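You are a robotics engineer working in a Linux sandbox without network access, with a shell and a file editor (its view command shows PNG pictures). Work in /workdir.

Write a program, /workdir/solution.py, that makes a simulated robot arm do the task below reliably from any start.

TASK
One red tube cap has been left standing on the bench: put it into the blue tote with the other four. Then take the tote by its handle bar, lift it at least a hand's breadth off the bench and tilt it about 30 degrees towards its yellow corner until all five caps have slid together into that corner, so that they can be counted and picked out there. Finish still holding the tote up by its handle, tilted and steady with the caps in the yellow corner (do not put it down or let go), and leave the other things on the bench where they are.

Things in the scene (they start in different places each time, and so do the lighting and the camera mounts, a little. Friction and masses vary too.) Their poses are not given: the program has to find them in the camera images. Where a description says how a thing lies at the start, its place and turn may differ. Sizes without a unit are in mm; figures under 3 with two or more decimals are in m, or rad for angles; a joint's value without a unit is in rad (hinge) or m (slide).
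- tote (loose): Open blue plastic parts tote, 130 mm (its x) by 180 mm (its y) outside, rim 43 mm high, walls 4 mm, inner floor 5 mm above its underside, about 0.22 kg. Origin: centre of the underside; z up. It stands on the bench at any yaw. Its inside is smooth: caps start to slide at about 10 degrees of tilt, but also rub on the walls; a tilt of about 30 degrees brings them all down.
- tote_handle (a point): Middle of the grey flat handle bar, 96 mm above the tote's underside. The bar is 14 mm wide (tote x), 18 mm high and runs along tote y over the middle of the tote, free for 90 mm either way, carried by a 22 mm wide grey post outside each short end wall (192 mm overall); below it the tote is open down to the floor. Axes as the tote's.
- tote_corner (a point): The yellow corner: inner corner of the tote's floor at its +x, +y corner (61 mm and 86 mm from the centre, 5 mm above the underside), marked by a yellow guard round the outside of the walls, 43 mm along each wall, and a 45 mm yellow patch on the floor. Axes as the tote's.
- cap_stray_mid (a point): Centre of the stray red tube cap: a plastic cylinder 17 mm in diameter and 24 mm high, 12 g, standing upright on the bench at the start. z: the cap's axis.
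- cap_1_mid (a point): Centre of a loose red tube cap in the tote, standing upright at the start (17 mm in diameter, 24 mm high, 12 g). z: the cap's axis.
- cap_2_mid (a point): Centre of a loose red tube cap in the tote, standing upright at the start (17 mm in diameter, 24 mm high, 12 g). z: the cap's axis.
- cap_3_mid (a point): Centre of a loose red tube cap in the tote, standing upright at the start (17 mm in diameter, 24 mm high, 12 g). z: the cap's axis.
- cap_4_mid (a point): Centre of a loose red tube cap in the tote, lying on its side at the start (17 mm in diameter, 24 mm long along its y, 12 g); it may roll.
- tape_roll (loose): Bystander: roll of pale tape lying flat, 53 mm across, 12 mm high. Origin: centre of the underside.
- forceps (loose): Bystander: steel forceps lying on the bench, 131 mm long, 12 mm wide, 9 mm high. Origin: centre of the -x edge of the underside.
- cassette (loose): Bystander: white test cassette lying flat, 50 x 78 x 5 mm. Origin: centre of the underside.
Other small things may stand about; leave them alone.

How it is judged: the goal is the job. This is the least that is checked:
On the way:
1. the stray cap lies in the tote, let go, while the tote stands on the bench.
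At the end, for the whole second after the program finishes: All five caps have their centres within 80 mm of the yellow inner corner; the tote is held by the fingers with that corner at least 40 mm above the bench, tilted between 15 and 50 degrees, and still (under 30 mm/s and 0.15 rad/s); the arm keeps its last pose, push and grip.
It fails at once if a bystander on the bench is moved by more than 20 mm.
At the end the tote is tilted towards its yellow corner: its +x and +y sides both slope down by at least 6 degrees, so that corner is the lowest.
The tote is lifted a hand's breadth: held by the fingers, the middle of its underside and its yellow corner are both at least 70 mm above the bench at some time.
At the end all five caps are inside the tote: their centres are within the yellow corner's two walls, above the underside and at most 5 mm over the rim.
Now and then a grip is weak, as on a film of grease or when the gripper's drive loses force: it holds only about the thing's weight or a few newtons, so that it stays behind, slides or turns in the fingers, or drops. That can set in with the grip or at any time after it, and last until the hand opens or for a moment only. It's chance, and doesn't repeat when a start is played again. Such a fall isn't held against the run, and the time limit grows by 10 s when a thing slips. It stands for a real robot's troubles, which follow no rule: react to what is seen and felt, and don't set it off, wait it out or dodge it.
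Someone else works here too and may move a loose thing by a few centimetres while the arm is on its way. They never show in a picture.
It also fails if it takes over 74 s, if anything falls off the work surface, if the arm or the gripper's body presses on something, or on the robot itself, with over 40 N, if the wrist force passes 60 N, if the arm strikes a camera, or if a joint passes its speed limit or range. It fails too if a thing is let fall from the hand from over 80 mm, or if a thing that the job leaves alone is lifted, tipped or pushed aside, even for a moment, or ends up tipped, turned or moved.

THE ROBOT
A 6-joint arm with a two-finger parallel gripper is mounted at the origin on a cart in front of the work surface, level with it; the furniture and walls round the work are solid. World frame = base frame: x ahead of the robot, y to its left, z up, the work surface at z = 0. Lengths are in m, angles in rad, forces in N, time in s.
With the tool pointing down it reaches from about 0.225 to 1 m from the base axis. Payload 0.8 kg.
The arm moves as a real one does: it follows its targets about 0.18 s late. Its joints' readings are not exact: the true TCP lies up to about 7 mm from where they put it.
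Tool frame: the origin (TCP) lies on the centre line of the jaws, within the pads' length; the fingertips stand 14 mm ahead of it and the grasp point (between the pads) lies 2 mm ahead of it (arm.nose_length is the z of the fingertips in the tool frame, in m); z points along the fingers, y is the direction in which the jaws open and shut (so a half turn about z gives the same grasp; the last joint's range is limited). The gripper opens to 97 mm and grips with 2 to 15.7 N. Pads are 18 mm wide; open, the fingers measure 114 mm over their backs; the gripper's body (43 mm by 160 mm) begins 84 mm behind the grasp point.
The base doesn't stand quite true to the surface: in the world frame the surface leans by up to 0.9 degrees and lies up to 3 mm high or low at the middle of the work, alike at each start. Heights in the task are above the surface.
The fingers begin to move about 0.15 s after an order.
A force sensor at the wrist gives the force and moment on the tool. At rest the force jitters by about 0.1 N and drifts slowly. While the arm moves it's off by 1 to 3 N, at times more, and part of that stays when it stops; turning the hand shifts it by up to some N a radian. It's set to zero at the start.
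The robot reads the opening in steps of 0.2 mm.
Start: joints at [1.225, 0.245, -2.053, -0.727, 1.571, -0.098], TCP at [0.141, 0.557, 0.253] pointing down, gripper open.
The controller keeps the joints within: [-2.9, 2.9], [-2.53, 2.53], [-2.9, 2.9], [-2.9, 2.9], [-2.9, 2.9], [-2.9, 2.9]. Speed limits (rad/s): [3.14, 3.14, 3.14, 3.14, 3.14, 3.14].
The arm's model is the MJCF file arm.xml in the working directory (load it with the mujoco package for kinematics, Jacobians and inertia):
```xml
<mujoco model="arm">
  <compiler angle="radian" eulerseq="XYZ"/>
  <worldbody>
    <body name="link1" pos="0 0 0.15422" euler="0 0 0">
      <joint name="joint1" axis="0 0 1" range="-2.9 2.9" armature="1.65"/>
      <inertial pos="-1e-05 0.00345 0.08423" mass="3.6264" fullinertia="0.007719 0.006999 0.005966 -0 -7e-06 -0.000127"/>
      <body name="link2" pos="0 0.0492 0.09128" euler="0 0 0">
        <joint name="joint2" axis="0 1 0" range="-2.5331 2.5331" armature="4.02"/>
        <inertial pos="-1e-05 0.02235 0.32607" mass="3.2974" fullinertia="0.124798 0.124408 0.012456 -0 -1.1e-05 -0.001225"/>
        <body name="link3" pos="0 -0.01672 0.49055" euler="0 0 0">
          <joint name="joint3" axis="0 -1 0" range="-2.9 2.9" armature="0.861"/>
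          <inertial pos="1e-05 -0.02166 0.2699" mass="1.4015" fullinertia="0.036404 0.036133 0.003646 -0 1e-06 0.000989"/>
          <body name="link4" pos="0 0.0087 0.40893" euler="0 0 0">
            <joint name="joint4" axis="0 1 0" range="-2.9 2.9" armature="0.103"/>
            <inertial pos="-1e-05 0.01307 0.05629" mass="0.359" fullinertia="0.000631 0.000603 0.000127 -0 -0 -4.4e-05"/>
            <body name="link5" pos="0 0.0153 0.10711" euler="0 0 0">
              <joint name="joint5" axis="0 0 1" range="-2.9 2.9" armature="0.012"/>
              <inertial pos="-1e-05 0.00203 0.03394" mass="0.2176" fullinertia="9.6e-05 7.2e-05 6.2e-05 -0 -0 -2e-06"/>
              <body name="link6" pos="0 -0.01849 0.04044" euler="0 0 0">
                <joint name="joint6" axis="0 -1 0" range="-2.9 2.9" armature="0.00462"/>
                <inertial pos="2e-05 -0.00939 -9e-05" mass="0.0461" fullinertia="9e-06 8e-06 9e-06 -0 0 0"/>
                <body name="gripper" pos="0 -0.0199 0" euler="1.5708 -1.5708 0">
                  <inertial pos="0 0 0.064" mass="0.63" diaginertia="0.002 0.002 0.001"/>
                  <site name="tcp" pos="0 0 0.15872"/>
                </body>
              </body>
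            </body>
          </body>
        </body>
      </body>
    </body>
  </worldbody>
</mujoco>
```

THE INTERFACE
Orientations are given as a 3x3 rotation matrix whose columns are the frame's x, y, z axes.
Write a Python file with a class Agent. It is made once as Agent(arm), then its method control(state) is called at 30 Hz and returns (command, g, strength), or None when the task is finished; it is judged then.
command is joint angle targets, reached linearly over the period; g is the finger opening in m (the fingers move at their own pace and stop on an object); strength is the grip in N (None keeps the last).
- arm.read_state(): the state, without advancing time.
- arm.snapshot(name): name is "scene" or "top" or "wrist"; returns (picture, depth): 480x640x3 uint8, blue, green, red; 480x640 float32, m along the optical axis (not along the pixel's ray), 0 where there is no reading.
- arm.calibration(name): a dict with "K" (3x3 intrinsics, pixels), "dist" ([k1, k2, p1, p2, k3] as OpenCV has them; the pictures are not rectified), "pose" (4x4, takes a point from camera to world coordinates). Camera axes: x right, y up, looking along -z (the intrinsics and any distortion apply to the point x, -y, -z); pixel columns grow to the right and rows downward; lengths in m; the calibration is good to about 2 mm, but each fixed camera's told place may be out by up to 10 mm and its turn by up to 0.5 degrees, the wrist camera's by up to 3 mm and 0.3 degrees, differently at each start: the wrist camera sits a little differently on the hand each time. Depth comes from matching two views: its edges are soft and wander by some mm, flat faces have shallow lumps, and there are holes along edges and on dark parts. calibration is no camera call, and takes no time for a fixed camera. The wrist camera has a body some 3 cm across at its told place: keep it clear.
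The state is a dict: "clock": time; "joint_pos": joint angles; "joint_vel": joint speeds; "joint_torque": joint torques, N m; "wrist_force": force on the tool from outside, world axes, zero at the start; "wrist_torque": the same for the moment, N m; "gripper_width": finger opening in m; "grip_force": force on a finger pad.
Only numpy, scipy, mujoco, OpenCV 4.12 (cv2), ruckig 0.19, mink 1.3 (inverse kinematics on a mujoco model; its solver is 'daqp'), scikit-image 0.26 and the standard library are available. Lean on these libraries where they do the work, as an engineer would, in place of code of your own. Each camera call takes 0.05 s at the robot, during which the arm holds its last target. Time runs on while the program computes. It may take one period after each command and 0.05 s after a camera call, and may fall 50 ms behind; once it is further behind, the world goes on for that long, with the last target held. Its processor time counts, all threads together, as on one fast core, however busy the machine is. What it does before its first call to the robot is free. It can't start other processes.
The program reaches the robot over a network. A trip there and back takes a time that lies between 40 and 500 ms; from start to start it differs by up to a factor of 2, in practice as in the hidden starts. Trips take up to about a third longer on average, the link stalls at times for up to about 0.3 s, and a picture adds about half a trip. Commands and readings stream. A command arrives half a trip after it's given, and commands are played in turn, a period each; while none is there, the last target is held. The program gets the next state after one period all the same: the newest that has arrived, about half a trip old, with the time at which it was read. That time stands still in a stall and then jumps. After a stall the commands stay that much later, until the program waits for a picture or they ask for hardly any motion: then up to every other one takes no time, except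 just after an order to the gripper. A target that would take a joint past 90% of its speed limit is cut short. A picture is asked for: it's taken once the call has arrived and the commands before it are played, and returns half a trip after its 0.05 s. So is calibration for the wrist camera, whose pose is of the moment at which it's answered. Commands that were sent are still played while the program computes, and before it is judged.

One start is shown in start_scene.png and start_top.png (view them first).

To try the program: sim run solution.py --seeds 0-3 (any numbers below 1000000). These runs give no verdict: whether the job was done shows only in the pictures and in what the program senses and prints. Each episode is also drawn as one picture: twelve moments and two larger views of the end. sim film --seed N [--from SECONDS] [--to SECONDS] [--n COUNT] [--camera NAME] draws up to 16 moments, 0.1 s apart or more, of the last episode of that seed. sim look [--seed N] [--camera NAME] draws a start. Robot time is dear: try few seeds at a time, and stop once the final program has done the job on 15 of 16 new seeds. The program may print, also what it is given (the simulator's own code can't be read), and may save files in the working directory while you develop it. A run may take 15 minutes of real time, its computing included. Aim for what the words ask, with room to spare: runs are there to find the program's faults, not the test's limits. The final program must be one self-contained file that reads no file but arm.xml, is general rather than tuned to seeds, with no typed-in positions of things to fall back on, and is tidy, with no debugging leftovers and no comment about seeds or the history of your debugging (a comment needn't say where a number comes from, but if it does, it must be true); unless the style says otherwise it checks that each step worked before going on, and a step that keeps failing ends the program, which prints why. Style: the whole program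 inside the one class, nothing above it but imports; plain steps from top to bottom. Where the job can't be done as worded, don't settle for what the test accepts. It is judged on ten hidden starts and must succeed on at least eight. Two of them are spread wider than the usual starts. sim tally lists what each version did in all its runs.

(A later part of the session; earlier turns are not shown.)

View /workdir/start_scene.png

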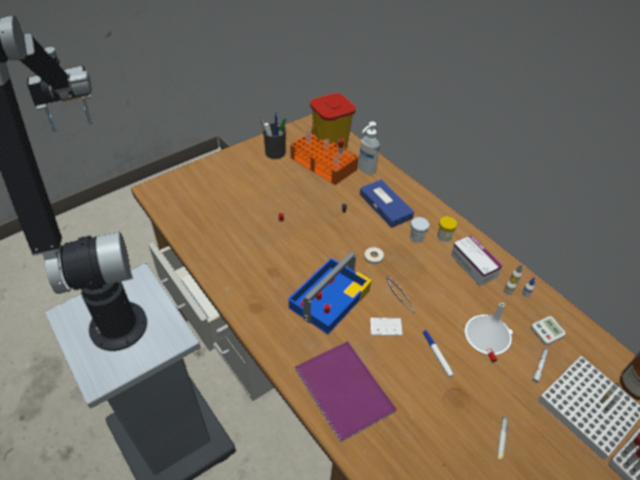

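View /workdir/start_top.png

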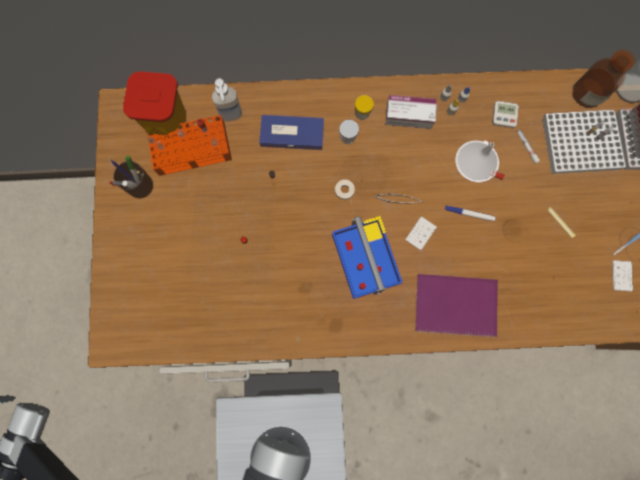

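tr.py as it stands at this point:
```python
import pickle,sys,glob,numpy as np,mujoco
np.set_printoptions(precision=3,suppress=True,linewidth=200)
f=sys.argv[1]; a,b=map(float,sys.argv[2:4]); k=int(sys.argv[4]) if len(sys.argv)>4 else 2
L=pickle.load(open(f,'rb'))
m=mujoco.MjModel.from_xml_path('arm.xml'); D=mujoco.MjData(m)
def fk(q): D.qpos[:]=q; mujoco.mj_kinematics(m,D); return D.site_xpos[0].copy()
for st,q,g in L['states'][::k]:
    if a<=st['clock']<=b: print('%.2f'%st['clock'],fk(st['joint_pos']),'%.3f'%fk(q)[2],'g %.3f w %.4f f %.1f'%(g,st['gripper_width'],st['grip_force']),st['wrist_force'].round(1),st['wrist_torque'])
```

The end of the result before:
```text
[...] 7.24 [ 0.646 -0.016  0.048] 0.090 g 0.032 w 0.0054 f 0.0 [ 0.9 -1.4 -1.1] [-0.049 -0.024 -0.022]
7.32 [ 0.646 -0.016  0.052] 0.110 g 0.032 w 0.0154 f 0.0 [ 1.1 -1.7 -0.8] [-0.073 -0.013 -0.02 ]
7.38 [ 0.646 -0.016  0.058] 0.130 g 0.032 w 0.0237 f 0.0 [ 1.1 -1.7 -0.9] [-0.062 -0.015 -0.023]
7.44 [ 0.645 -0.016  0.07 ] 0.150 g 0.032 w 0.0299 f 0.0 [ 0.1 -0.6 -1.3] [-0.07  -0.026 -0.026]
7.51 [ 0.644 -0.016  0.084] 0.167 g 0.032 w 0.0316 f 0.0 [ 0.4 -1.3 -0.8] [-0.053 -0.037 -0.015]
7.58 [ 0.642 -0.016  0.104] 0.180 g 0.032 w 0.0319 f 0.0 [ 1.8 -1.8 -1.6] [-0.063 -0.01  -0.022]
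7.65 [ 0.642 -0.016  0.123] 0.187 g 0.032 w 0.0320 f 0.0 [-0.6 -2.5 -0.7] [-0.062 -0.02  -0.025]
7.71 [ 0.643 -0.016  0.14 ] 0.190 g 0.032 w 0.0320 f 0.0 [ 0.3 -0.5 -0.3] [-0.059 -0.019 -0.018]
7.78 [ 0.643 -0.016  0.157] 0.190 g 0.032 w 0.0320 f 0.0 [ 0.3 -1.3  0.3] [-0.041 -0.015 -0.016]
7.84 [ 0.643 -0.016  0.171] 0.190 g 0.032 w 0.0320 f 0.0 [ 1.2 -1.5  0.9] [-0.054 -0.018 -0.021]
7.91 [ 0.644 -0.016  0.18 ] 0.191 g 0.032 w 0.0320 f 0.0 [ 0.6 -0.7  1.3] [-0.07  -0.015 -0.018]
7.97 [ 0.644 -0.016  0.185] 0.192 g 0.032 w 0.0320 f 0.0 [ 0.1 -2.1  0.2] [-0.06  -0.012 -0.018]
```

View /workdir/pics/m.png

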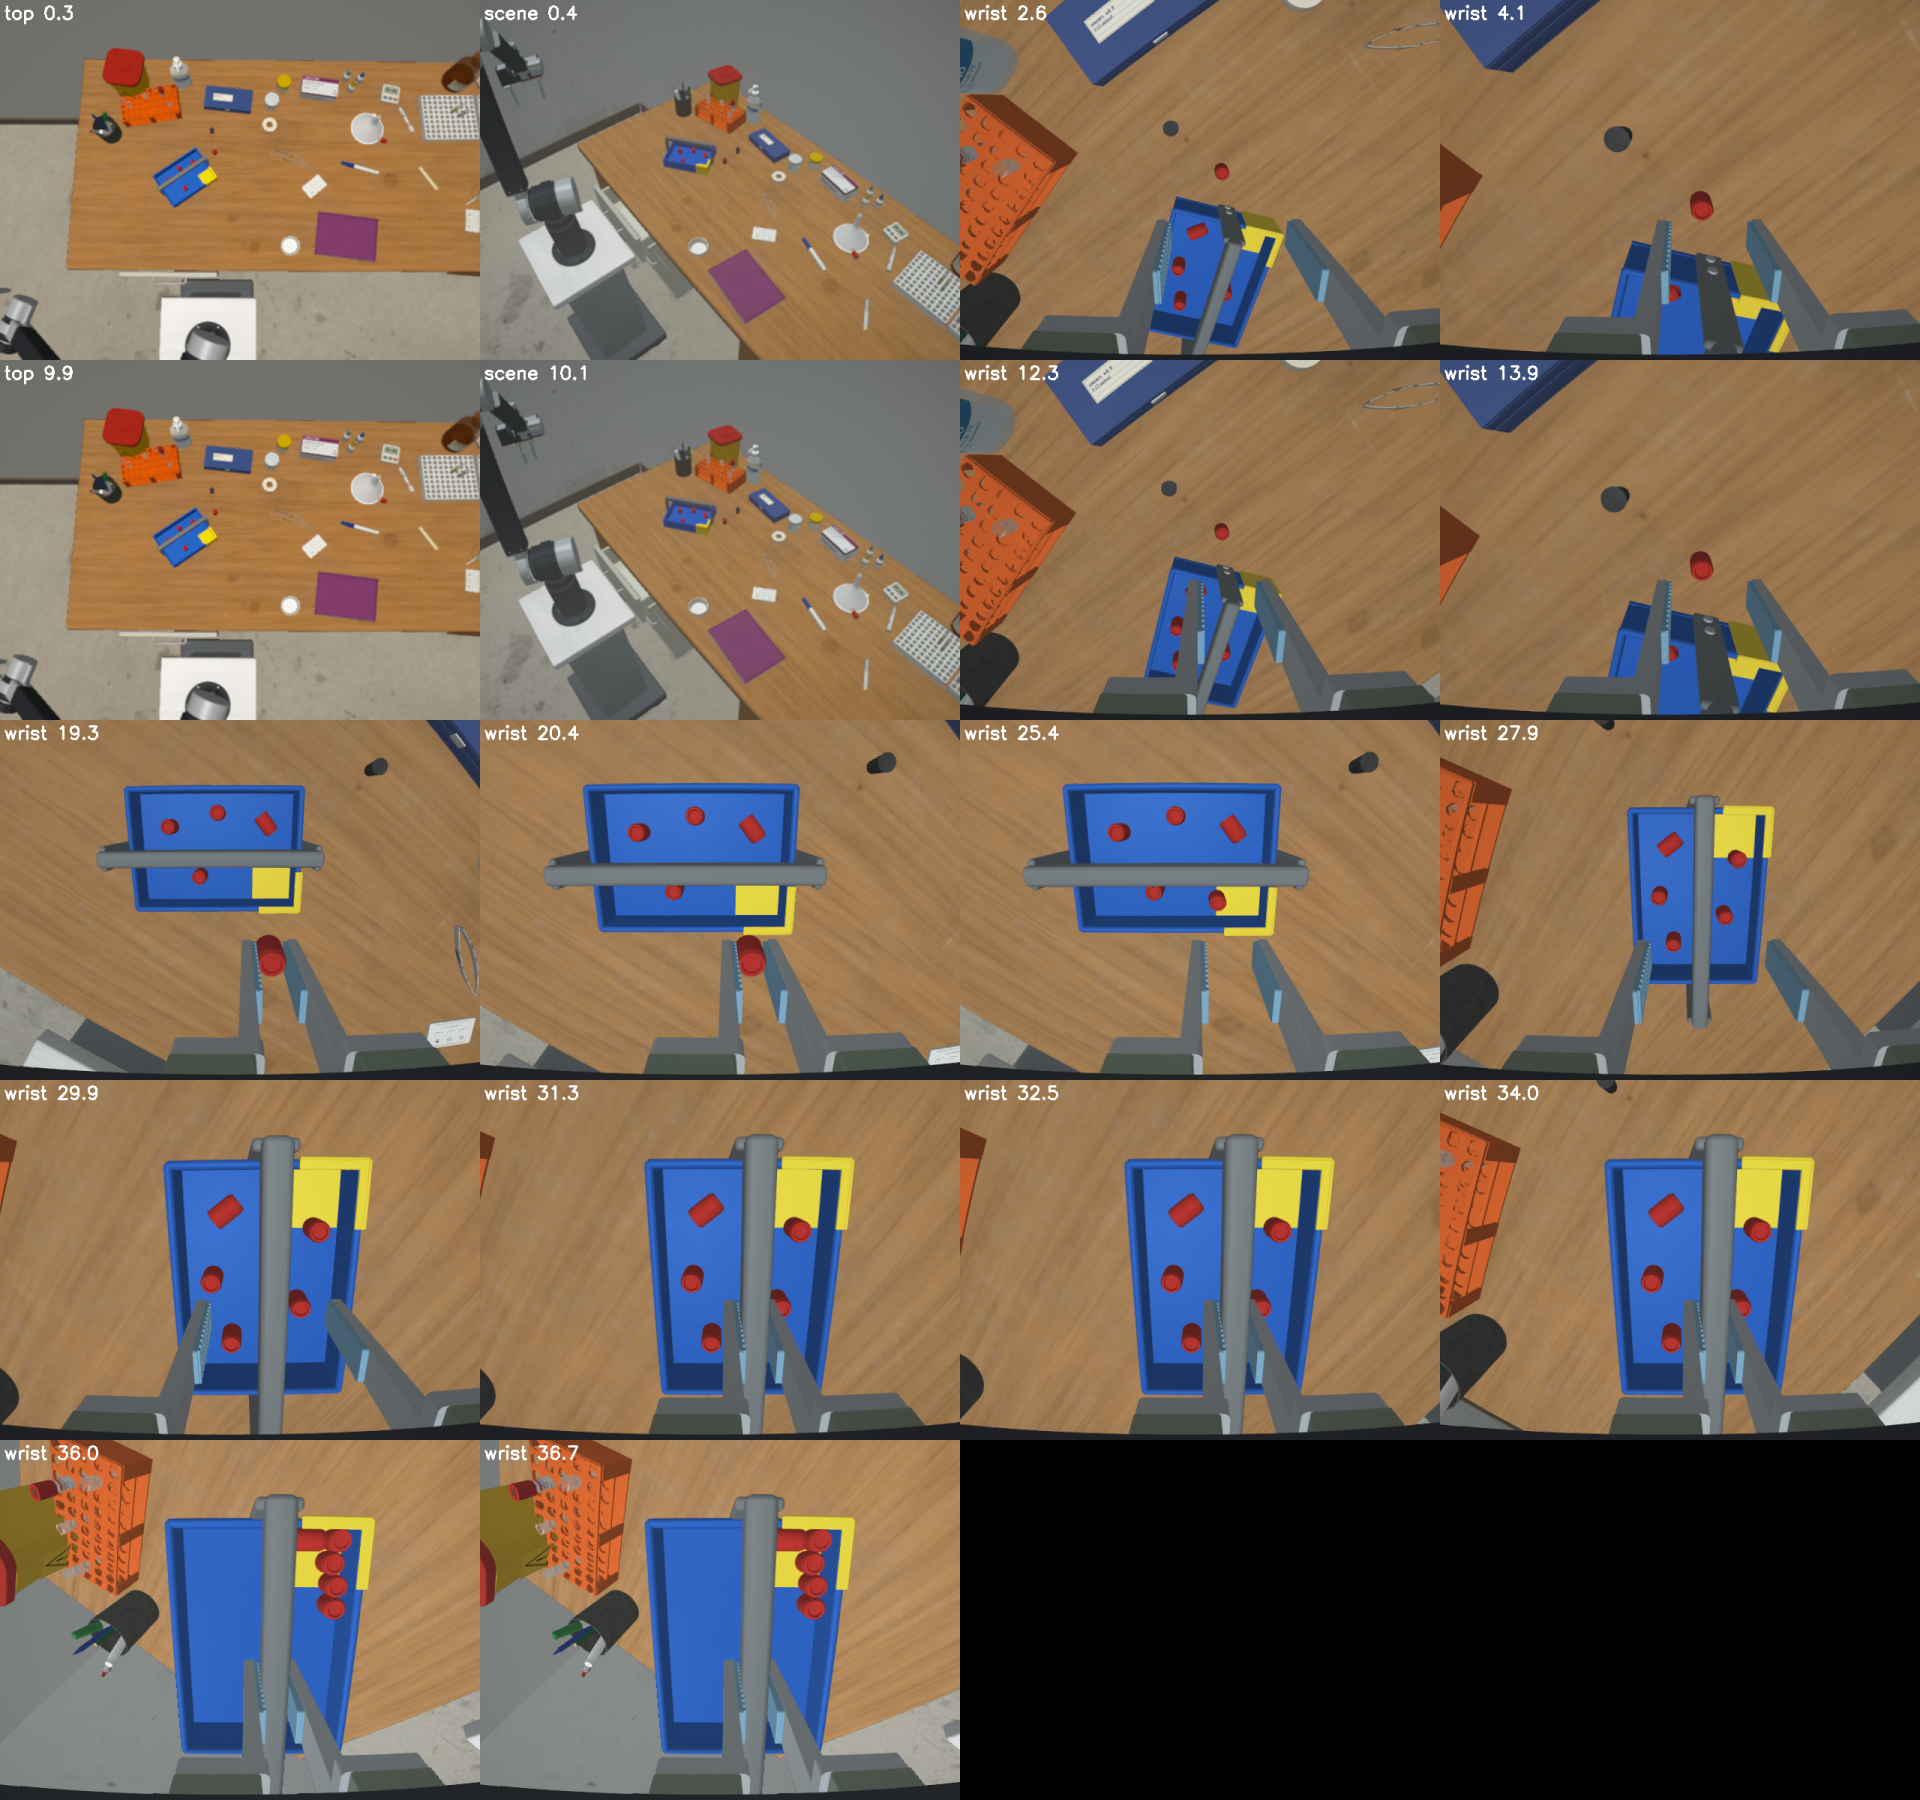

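```bash
cd /workdir; cat > tiltsim.py <<'E'
import mujoco,numpy as np,sys
from multiprocessing import Pool
def make(seed,ypl):
    r=np.random.default_rng(seed); mu=r.uniform(.13,.24); P=[]
    while len(P)<4:
        p=r.uniform([-.045,-.07],[.045,.04])
        if all(np.linalg.norm(p-q)>.035 for q in P): P.append(p)
    c=[np.array([x,y]) for x in(.041,-.041) for y in np.arange(-.05,.051,.005)]
    P.append(max(c,key=lambda p:min(.035,min(np.linalg.norm(p-q) for q in P))+ypl[0]*p[0]+ypl[1]*p[1]))
    b=''
    for i,p in enumerate(P):
        e=f'euler="90 {r.uniform(0,180)} 0"' if i==3 else ''
        b+=f'<body pos="{p[0]} {p[1]} {0.0086 if i==3 else 0.0121}" {e}><freejoint/><geom type="cylinder" size=".0085 .012" mass=".012"/></body>'
    x=f'''<mujoco><option timestep="0.002" cone="elliptic" impratio="5"/><default><geom friction="{mu} .001 .0001" solref=".006 1"/></default><worldbody><geom type="plane" size="1 1 1"/>
    <geom type="box" size=".01 .1 .04" pos=".071 0 0"/><geom type="box" size=".01 .1 .04" pos="-.071 0 0"/><geom type="box" size=".1 .01 .04" pos="0 .096 0"/><geom type="box" size=".1 .01 .04" pos="0 -.096 0"/>{b}</worldbody></mujoco>'''
    m=mujoco.MjModel.from_xml_string(x); return m,mujoco.MjData(m)
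def go(m,d,cur,b,t,rate=29,hold=.5):
    new=np.radians(t)*np.array([np.cos(np.radians(b)),np.sin(np.radians(b))]); T=np.degrees(np.linalg.norm(new-cur))/rate+.3
    for k in range(int((T+hold)/.01)):
        u=min(1,k*.01/T); v=cur+(new-cur)*(3*u*u-2*u**3); a=np.linalg.norm(v)+1e-9
        m.opt.gravity[:]=9.81*np.r_[v/a*np.sin(a),-np.cos(a)]; mujoco.mj_step(m,d,5)
    return new
def far(d): return np.linalg.norm(d.qpos.reshape(5,7)[:,:3]-[.061,.086,0],axis=1).max()*1000
def run(a):
    seed,ypl,first,rock=a; m,d=make(seed,ypl); cur=np.zeros(2); out=[]
    for s in first: cur=go(m,d,cur,*s)
    out.append(far(d))
    for k in range(3):
        if far(d)>63:
            for s in rock+[(45,30)]: cur=go(m,d,cur,*s)
        out.append(far(d))
    return out
if __name__=='__main__':
  with Pool(4) as p:
    def t(ypl,first,rock):
        o=np.array(p.map(run,[(s,ypl,first,rock) for s in range(100)])); print(ypl,first,rock,'med',np.median(o,0).round(),'>63',(o>63).mean(0),'>75',(o>75).mean(0),flush=True)
    for f in ([(45,30)],[(55,30)],[(65,25),(45,30)],[(80,25),(45,30)]): t((.02,.0),f,[(80,34),(10,34)])
    for ypl in ((.02,.02),(-.02,.02)): t(ypl,[(55,30),(45,30)],[(90,34)])
    for rk in ([(100,32)],[(110,32)],[(120,30)]): t((.02,.02),[(50,30)],rk)
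E
time python tiltsim.py; f=$(ls data/r*|tail -1); python tr.py $f 20 26 4
```

```text
(0.02, 0.0) [(45, 30)] [(80, 34), (10, 34)] med [61. 61. 61. 61.] >63 [0.38 0.36 0.36 0.36] >75 [0.11 0.1  0.1  0.1 ]
(0.02, 0.0) [(55, 30)] [(80, 34), (10, 34)] med [52. 51. 51. 51.] >63 [0.13 0.11 0.11 0.11] >75 [0.01 0.   0.   0.  ]
(0.02, 0.0) [(65, 25), (45, 30)] [(80, 34), (10, 34)] med [52. 52. 52. 52.] >63 [0.24 0.24 0.24 0.24] >75 [0.01 0.01 0.01 0.01]
(0.02, 0.0) [(80, 25), (45, 30)] [(80, 34), (10, 34)] med [61. 61. 61. 61.] >63 [0.46 0.43 0.43 0.43] >75 [0.19 0.16 0.16 0.16]
(0.02, 0.02) [(55, 30), (45, 30)] [(90, 34)] med [51. 51. 51. 51.] >63 [0.14 0.14 0.14 0.13] >75 [0. 0. 0. 0.]
(-0.02, 0.02) [(55, 30), (45, 30)] [(90, 34)] med [52. 52. 52. 52.] >63 [0.12 0.12 0.12 0.12] >75 [0. 0. 0. 0.]
(0.02, 0.02) [(50, 30)] [(100, 32)] med [52. 52. 52. 52.] >63 [0.22 0.2  0.2  0.2 ] >75 [0. 0. 0. 0.]
(0.02, 0.02) [(50, 30)] [(110, 32)] med [52. 52. 52. 52.] >63 [0.22 0.22 0.22 0.22] >75 [0.   0.12 0.13 0.14]
(0.02, 0.02) [(50, 30)] [(120, 30)] med [52. 52. 52. 52.] >63 [0.22 0.22 0.22 0.22] >75 [0.   0.22 0.22 0.22]
20.03 [0.541 0.028 0.146] 0.141 g 0.000 w 0.0166 f 3.0 [ 0.4 -0.3 -0.8] [-0.    -0.008 -0.004]
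20.17 [0.541 0.028 0.143] 0.141 g 0.000 w 0.0166 f 3.0 [ 0.7 -0.4 -0.1] [ 0.006 -0.01  -0.004]
20.48 [0.541 0.028 0.141] 0.141 g 0.000 w 0.0166 f 3.0 [ 0.8 -0.5 -0.3] [-0.012 -0.031 -0.006]
20.61 [0.541 0.028 0.141] 0.141 g 0.000 w 0.0166 f 3.0 [ 1.  -0.4 -0.3] [-0.01  -0.024 -0.011]
20.75 [0.541 0.028 0.141] 0.141 g 0.000 w 0.0166 f 3.0 [ 0.9 -0.4 -0.3] [-0.007 -0.025 -0.005]
20.88 [0.541 0.028 0.141] 0.139 g 0.000 w 0.0166 f 3.0 [ 1.  -0.5 -0.2] [-0.011 -0.026 -0.005]
21.01 [0.541 0.028 0.14 ] 0.129 g 0.000 w 0.0166 f 3.0 [ 0.7 -0.2 -0.2] [-0.01  -0.02  -0.008]
21.14 [0.542 0.028 0.138] 0.116 g 0.000 w 0.0166 f 3.0 [0.7 0.2 0.2] [-0.008 -0.013 -0.006]
21.28 [0.543 0.028 0.13 ] 0.103 g 0.000 w 0.0166 f 3.0 [0.6 0.9 0.2] [ 0.015 -0.013 -0.004]
21.41 [0.542 0.028 0.118] 0.090 g 0.000 w 0.0166 f 3.0 [0.8 0.9 0.1] [ 0.    -0.029 -0.004]
21.54 [0.542 0.028 0.105] 0.076 g 0.000 w 0.0166 f 3.0 [-0.3  0.1  0.3] [-0.007 -0.02  -0.003]
21.68 [0.542 0.028 0.092] 0.063 g 0.000 w 0.0166 f 3.0 [ 0.3  0.1 -0.2] [-0.01  -0.017 -0.007]
21.81 [0.542 0.028 0.078] 0.050 g 0.000 w 0.0166 f 3.0 [ 1.2  0.2 -0.3] [-0.009 -0.025 -0.01 ]
21.95 [0.542 0.028 0.064] 0.042 g 0.000 w 0.0166 f 3.0 [0.8 0.4 0. ] [-0.002 -0.008  0.   ]
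22.08 [0.542 0.028 0.052] 0.040 g 0.000 w 0.0166 f 3.0 [ 1.1 -0.8  0.1] [-0.005 -0.017 -0.006]
22.21 [0.542 0.028 0.044] 0.040 g 0.000 w 0.0166 f 3.0 [ 0.6 -0.2 -1. ] [ 0.    -0.012 -0.013]
22.35 [0.542 0.028 0.041] 0.040 g 0.000 w 0.0166 f 3.0 [ 0.5  0.1 -0.4] [-0.002 -0.017 -0.006]
22.48 [0.542 0.028 0.04 ] 0.039 g 0.000 w 0.0166 f 3.0 [ 0.7 -0.1 -0.2] [-0.001 -0.015 -0.004]
22.62 [0.542 0.028 0.04 ] 0.035 g 0.000 w 0.0166 f 3.0 [ 0.4 -0.2 -0. ] [-0.002 -0.02  -0.001]
22.74 [0.542 0.028 0.039] 0.030 g 0.000 w 0.0166 f 3.0 [ 0.6 -0.2  0.1] [-0.005 -0.02  -0.006]
22.88 [0.542 0.028 0.036] 0.026 g 0.000 w 0.0166 f 3.0 [ 1.   0.6 -0.2] [ 0.014 -0.016 -0.002]
23.01 [0.541 0.028 0.031] 0.025 g 0.000 w 0.0166 f 3.0 [-0.1 -0.2  0.1] [-0.009 -0.009  0.001]
23.14 [0.541 0.028 0.027] 0.025 g 0.000 w 0.0166 f 3.0 [ 0.5 -0.3 -0.2] [-0.008 -0.021 -0.006]
23.28 [0.541 0.028 0.025] 0.025 g 0.000 w 0.0166 f 3.0 [ 0.2 -0.2 -0.3] [-0.007 -0.01   0.002]
23.42 [0.541 0.028 0.025] 0.025 g 0.029 w 0.0166 f 3.0 [ 0.4 -0.  -0.2] [-0.005 -0.008 -0.008]
23.55 [0.541 0.028 0.025] 0.025 g 0.029 w 0.0168 f 0.1 [ 0.4 -0.  -0.1] [-0.007 -0.009 -0.007]
23.68 [0.541 0.028 0.025] 0.025 g 0.029 w 0.0269 f 0.0 [ 0.3 -0.2 -0. ] [-0.005 -0.008 -0.003]
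23.81 [0.541 0.028 0.025] 0.025 g 0.029 w 0.0285 f 0.0 [ 0.4 -0.2 -0.1] [-0.004 -0.009 -0.004]
23.94 [0.541 0.028 0.025] 0.026 g 0.029 w 0.0285 f 0.0 [ 0.5 -0.1 -0. ] [-0.003 -0.007 -0.003]
24.07 [0.541 0.028 0.025] 0.037 g 0.029 w 0.0285 f 0.0 [ 0.5 -0.1 -0.3] [-0.003 -0.017 -0.004]
24.22 [0.541 0.028 0.024] 0.061 g 0.029 w 0.0285 f 0.0 [ 0.9 -0.1 -0.2] [-0.014 -0.021  0.002]
24.34 [0.54  0.028 0.032] 0.088 g 0.029 w 0.0285 f 0.0 [ 0.6 -0.9  0.4] [-0.019 -0.028 -0.008]
24.48 [0.541 0.028 0.054] 0.114 g 0.029 w 0.0285 f 0.0 [-0.3 -0.7 -0.1] [ 0.001  0.001 -0.005]
24.62 [0.541 0.028 0.081] 0.134 g 0.029 w 0.0285 f 0.0 [ 1.5 -0.1  0.3] [-0.008 -0.019 -0.005]
24.74 [0.542 0.028 0.106] 0.141 g 0.029 w 0.0285 f 0.0 [-0.8 -1.3 -0.1] [-0.012 -0.008  0.002]
24.88 [0.542 0.028 0.127] 0.141 g 0.029 w 0.0285 f 0.0 [0.1 0.3 0.6] [-0.006 -0.01  -0.002]
25.01 [0.542 0.028 0.137] 0.141 g 0.029 w 0.0285 f 0.0 [ 0.5 -1.1 -0. ] [-0.013 -0.019 -0.008]
25.14 [0.542 0.028 0.139] 0.141 g 0.029 w 0.0285 f 0.0 [ 0.6 -0.5 -0.2] [-0.008 -0.022 -0.007]
25.44 [0.542 0.028 0.14 ] 0.141 g 0.070 w 0.0285 f 0.0 [ 0.7 -0.2 -0.4] [-0.006 -0.015 -0.008]
25.57 [0.542 0.028 0.141] 0.151 g 0.070 w 0.0285 f 0.0 [ 0.7 -0.4 -0.2] [-0.009 -0.022 -0.01 ]
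25.71 [0.542 0.028 0.142] 0.160 g 0.070 w 0.0337 f 0.0 [ 0.2 -0.3 -0.1] [-0.01  -0.018 -0.002]
25.84 [0.542 0.028 0.149] 0.160 g 0.070 w 0.0519 f 0.0 [ 0.7 -0.7 -0. ] [-0.008 -0.014 -0.002]
25.98 [0.543 0.028 0.158] 0.160 g 0.070 w 0.0680 f 0.0 [ 0.2 -0.3  0.7] [-0.004 -0.021 -0.006]

real	13m0.872s
user	32m36.393s
sys	0m1.544s
```

```bash
cd /workdir; f=$(ls data/r*|tail -1); python tr.py $f 15.5 20 5; python tr.py $f 30 37 6
cat > t2.py <<'E'
from tiltsim import *
def line(a):
    seed,wall,seq=a; m,d=make(seed,(0,0)); r=np.random.default_rng(seed); q=d.qpos.reshape(5,7); s=0
    for i in r.permutation(5):
        L=.024 if i==3 else .017; c=s+L/2; s+=L+.0003; off=.0087+r.uniform(0,.0005)
        q[i,:2]=[.061-off,.086-c] if wall=='x' else [.061-c,.086-off]
        if i==3: q[i,3:]=[.7071,.7071,0,0] if wall=='x' else [.7071,0,.7071,0]
    cur=np.radians(30)*np.array([.64,.77]); cur=go(m,d,cur,50,30,hold=.1)
    for k in seq: cur=go(m,d,cur,*k)
    return far(d)
if __name__=='__main__':
  with Pool(4) as p:
    for seq in ([(235,22),(55,30)],[(235,22),(45,30)],[(235,22),(62,30)],[(235,17,40,0),(55,30)]):
      for w in 'xy':
        o=np.array(p.map(line,[(s,w,seq) for s in range(20)])); print(seq,w,np.median(o).round(),(o>72).mean(),flush=True)
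E
time timeout 300 python t2.py
```

```text
15.62 [ 0.642 -0.018  0.016] 0.017 g 0.000 w 0.0461 f 0.0 [ 0.7 -2.  -0.3] [-0.062 -0.01  -0.021]
15.80 [ 0.643 -0.018  0.016] 0.017 g 0.000 w 0.0358 f 0.0 [ 0.7 -1.7 -0.4] [-0.062 -0.015 -0.014]
15.96 [ 0.644 -0.018  0.016] 0.017 g 0.000 w 0.0165 f 10.0 [ 0.4 -1.8 -0.4] [-0.067 -0.009 -0.016]
16.12 [ 0.644 -0.018  0.016] 0.017 g 0.000 w 0.0165 f 10.0 [ 0.4 -1.7 -0.5] [-0.052  0.001 -0.01 ]
16.29 [ 0.644 -0.018  0.016] 0.029 g 0.000 w 0.0165 f 10.0 [ 0.3 -1.7 -0.4] [-0.05  -0.003 -0.013]
16.46 [ 0.643 -0.017  0.017] 0.043 g 0.000 w 0.0165 f 10.0 [ 0.1 -2.  -0.8] [-0.05 -0.   -0.02]
16.62 [ 0.644 -0.017  0.03 ] 0.046 g 0.000 w 0.0165 f 10.0 [ 0.5 -1.6 -1. ] [-0.057  0.001 -0.017]
16.80 [ 0.646 -0.017  0.045] 0.054 g 0.000 w 0.0166 f 3.8 [ 1.  -1.7 -0.3] [-0.061 -0.011 -0.023]
16.97 [ 0.645 -0.017  0.048] 0.090 g 0.000 w 0.0166 f 3.0 [ 0.4 -2.5 -0.7] [-0.075 -0.013 -0.023]
17.12 [ 0.644 -0.017  0.063] 0.140 g 0.000 w 0.0166 f 3.0 [ 0.2 -1.2  1.1] [-0.063 -0.014 -0.012]
17.29 [ 0.641 -0.017  0.101] 0.180 g 0.000 w 0.0166 f 3.0 [-0.4 -1.5 -0.8] [-0.056  0.001 -0.017]
17.46 [ 0.642 -0.017  0.149] 0.190 g 0.000 w 0.0166 f 3.0 [ 0.6 -1.8 -1.1] [-0.076 -0.003 -0.023]
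17.62 [ 0.642 -0.017  0.18 ] 0.190 g 0.000 w 0.0166 f 3.0 [ 0.7 -0.8 -0.7] [-0.058  0.002 -0.015]
17.79 [ 0.642 -0.017  0.188] 0.190 g 0.000 w 0.0166 f 3.0 [ 0.5 -1.7  0. ] [-0.048 -0.016 -0.018]
17.96 [ 0.642 -0.016  0.191] 0.191 g 0.000 w 0.0166 f 3.0 [ 0.5 -0.6  1.3] [-0.069 -0.061 -0.028]
18.12 [ 0.628 -0.009  0.192] 0.191 g 0.000 w 0.0166 f 3.0 [ 0.6 -1.9 -1. ] [-0.055 -0.041 -0.014]
18.29 [0.603 0.002 0.192] 0.190 g 0.000 w 0.0166 f 3.0 [ 2.1 -1.9  0.6] [-0.043 -0.051 -0.025]
18.46 [0.574 0.013 0.193] 0.190 g 0.000 w 0.0166 f 3.0 [ 0.3 -1.1 -0.2] [-0.015 -0.025 -0.012]
18.63 [0.552 0.02  0.192] 0.190 g 0.000 w 0.0166 f 3.0 [-0.1  0.8 -0.8] [-0.003  0.002 -0.002]
18.80 [0.544 0.023 0.192] 0.190 g 0.000 w 0.0166 f 3.0 [0.5 0.6 0.2] [-0.003  0.002 -0.002]
18.96 [0.541 0.024 0.191] 0.190 g 0.000 w 0.0166 f 3.0 [ 1.1 -0.4 -0.3] [-0.024 -0.031 -0.01 ]
19.12 [0.539 0.024 0.19 ] 0.190 g 0.000 w 0.0166 f 3.0 [ 0.8 -0.7 -0.1] [-0.008 -0.036 -0.008]
19.47 [0.539 0.024 0.19 ] 0.178 g 0.000 w 0.0166 f 3.0 [ 0.6 -0.3 -0.4] [-0.01  -0.022 -0.008]
19.63 [0.539 0.024 0.19 ] 0.150 g 0.000 w 0.0166 f 3.0 [0.5 0.3 0.6] [-0.004 -0.005 -0.006]
19.81 [0.541 0.026 0.173] 0.141 g 0.000 w 0.0166 f 3.0 [ 0.4 -0.8 -0.6] [-0.017 -0.005 -0.   ]
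19.97 [0.541 0.027 0.151] 0.141 g 0.000 w 0.0166 f 3.0 [ 0.4 -1.1 -0.3] [-0.004 -0.003 -0.002]
30.13 [0.552 0.085 0.084] 0.085 g 0.070 w 0.0701 f 0.0 [ 0.3 -2.  -0.2] [-0.06  -0.007 -0.021]
30.33 [0.552 0.085 0.084] 0.085 g 0.000 w 0.0701 f 0.0 [ 0.4 -2.  -0.1] [-0.065 -0.01  -0.019]
30.53 [0.552 0.085 0.084] 0.085 g 0.000 w 0.0698 f 0.0 [ 0.6 -2.1  0. ] [-0.066 -0.011 -0.018]
30.74 [0.551 0.085 0.084] 0.085 g 0.000 w 0.0442 f 0.0 [ 0.5 -1.8  0. ] [-0.06  -0.015 -0.021]
30.94 [0.552 0.085 0.084] 0.085 g 0.000 w 0.0148 f 1.9 [3.3 0.1 4.4] [ 0.429 -0.561 -0.005]
31.32 [0.551 0.085 0.084] 0.085 g 0.000 w 0.0137 f 15.7 [ 0.8 -2.2 -3.4] [-0.058 -0.001 -0.021]
31.53 [0.551 0.085 0.085] 0.091 g 0.000 w 0.0137 f 15.7 [ 0.8 -2.1 -3.1] [-0.064 -0.016 -0.016]
31.73 [0.55  0.085 0.087] 0.099 g 0.000 w 0.0137 f 15.7 [ 0.2 -1.7 -3.2] [-0.063 -0.007 -0.021]
31.93 [0.549 0.085 0.095] 0.099 g 0.000 w 0.0137 f 15.7 [ 0.3 -2.4 -3.4] [-0.06  -0.006 -0.022]
32.12 [0.548 0.085 0.098] 0.099 g 0.000 w 0.0137 f 15.7 [ 0.5 -1.9 -3.1] [-0.054 -0.002 -0.015]
32.33 [0.549 0.085 0.098] 0.099 g 0.000 w 0.0137 f 15.7 [ 0.4 -2.3 -3.5] [-0.064 -0.008 -0.022]
32.71 [0.55  0.085 0.099] 0.105 g 0.000 w 0.0137 f 15.7 [ 0.4 -2.1 -3.2] [-0.057 -0.001 -0.016]
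32.90 [0.55  0.085 0.101] 0.131 g 0.000 w 0.0137 f 15.7 [ 0.5 -2.4 -3.6] [-0.073  0.008 -0.015]
33.10 [0.55  0.085 0.119] 0.161 g 0.000 w 0.0137 f 15.7 [ 0.4 -1.  -3. ] [-0.057  0.007 -0.017]
33.31 [0.551 0.085 0.149] 0.182 g 0.000 w 0.0137 f 15.7 [ 0.8 -1.1 -3.4] [-0.055 -0.004 -0.017]
33.50 [0.551 0.085 0.174] 0.184 g 0.000 w 0.0137 f 15.7 [ 0.2 -0.9 -2.6] [-0.046  0.007 -0.014]
33.70 [0.551 0.085 0.183] 0.184 g 0.000 w 0.0137 f 15.7 [ 0.7 -1.9 -3. ] [-0.063 -0.01  -0.017]
34.08 [0.551 0.085 0.184] 0.184 g 0.000 w 0.0137 f 15.7 [ 0.6 -2.1 -3.1] [-0.061 -0.004 -0.027]
34.27 [0.551 0.085 0.184] 0.189 g 0.000 w 0.0137 f 15.7 [ 0.5 -2.1 -3.3] [-0.058 -0.004 -0.029]
34.48 [0.552 0.086 0.188] 0.197 g 0.000 w 0.0137 f 15.7 [ 0.4 -1.9 -3.5] [-0.094  0.037 -0.026]
34.67 [0.553 0.081 0.196] 0.205 g 0.000 w 0.0137 f 15.7 [ 0.2 -1.5 -2.9] [-0.181  0.041 -0.015]
34.88 [0.551 0.074 0.204] 0.214 g 0.000 w 0.0137 f 15.7 [-0.  -0.4 -3. ] [-0.297  0.049 -0.019]
35.08 [0.551 0.068 0.213] 0.222 g 0.000 w 0.0137 f 15.7 [ 1.5 -3.  -3.7] [-0.423  0.082 -0.037]
35.28 [0.55  0.061 0.222] 0.227 g 0.000 w 0.0137 f 15.7 [-0.5 -2.1 -2.6] [-0.5    0.096 -0.024]
35.48 [0.549 0.056 0.228] 0.228 g 0.000 w 0.0137 f 15.7 [-0.5 -2.5 -3.2] [-0.581  0.117 -0.035]
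35.67 [0.546 0.054 0.229] 0.228 g 0.000 w 0.0137 f 15.7 [ 0.8 -2.  -3.7] [-0.613  0.122 -0.035]
36.05 [0.544 0.053 0.228] 0.228 g 0.000 w 0.0137 f 15.7 [ 0.3 -2.  -3.1] [-0.614  0.114 -0.025]
36.24 [0.544 0.053 0.228] 0.228 g 0.000 w 0.0137 f 15.7 [ 0.4 -2.  -3.2] [-0.611  0.109 -0.033]
36.45 [0.544 0.053 0.228] 0.228 g 0.000 w 0.0137 f 15.7 [ 0.3 -2.  -3.2] [-0.608  0.111 -0.033]
[(235, 22), (55, 30)] x 47.0 0.0
[(235, 22), (55, 30)] y 48.0 0.0
[(235, 22), (45, 30)] x 64.0 0.2
[(235, 22), (45, 30)] y 53.0 0.0
[(235, 22), (62, 30)] x 48.0 0.0
[(235, 22), (62, 30)] y 56.0 0.0
[(235, 17, 40, 0), (55, 30)] x 52.0 0.0
[(235, 17, 40, 0), (55, 30)] y 48.0 0.0

real	1m31.904s
user	4m50.684s
sys	0m0.384s
```

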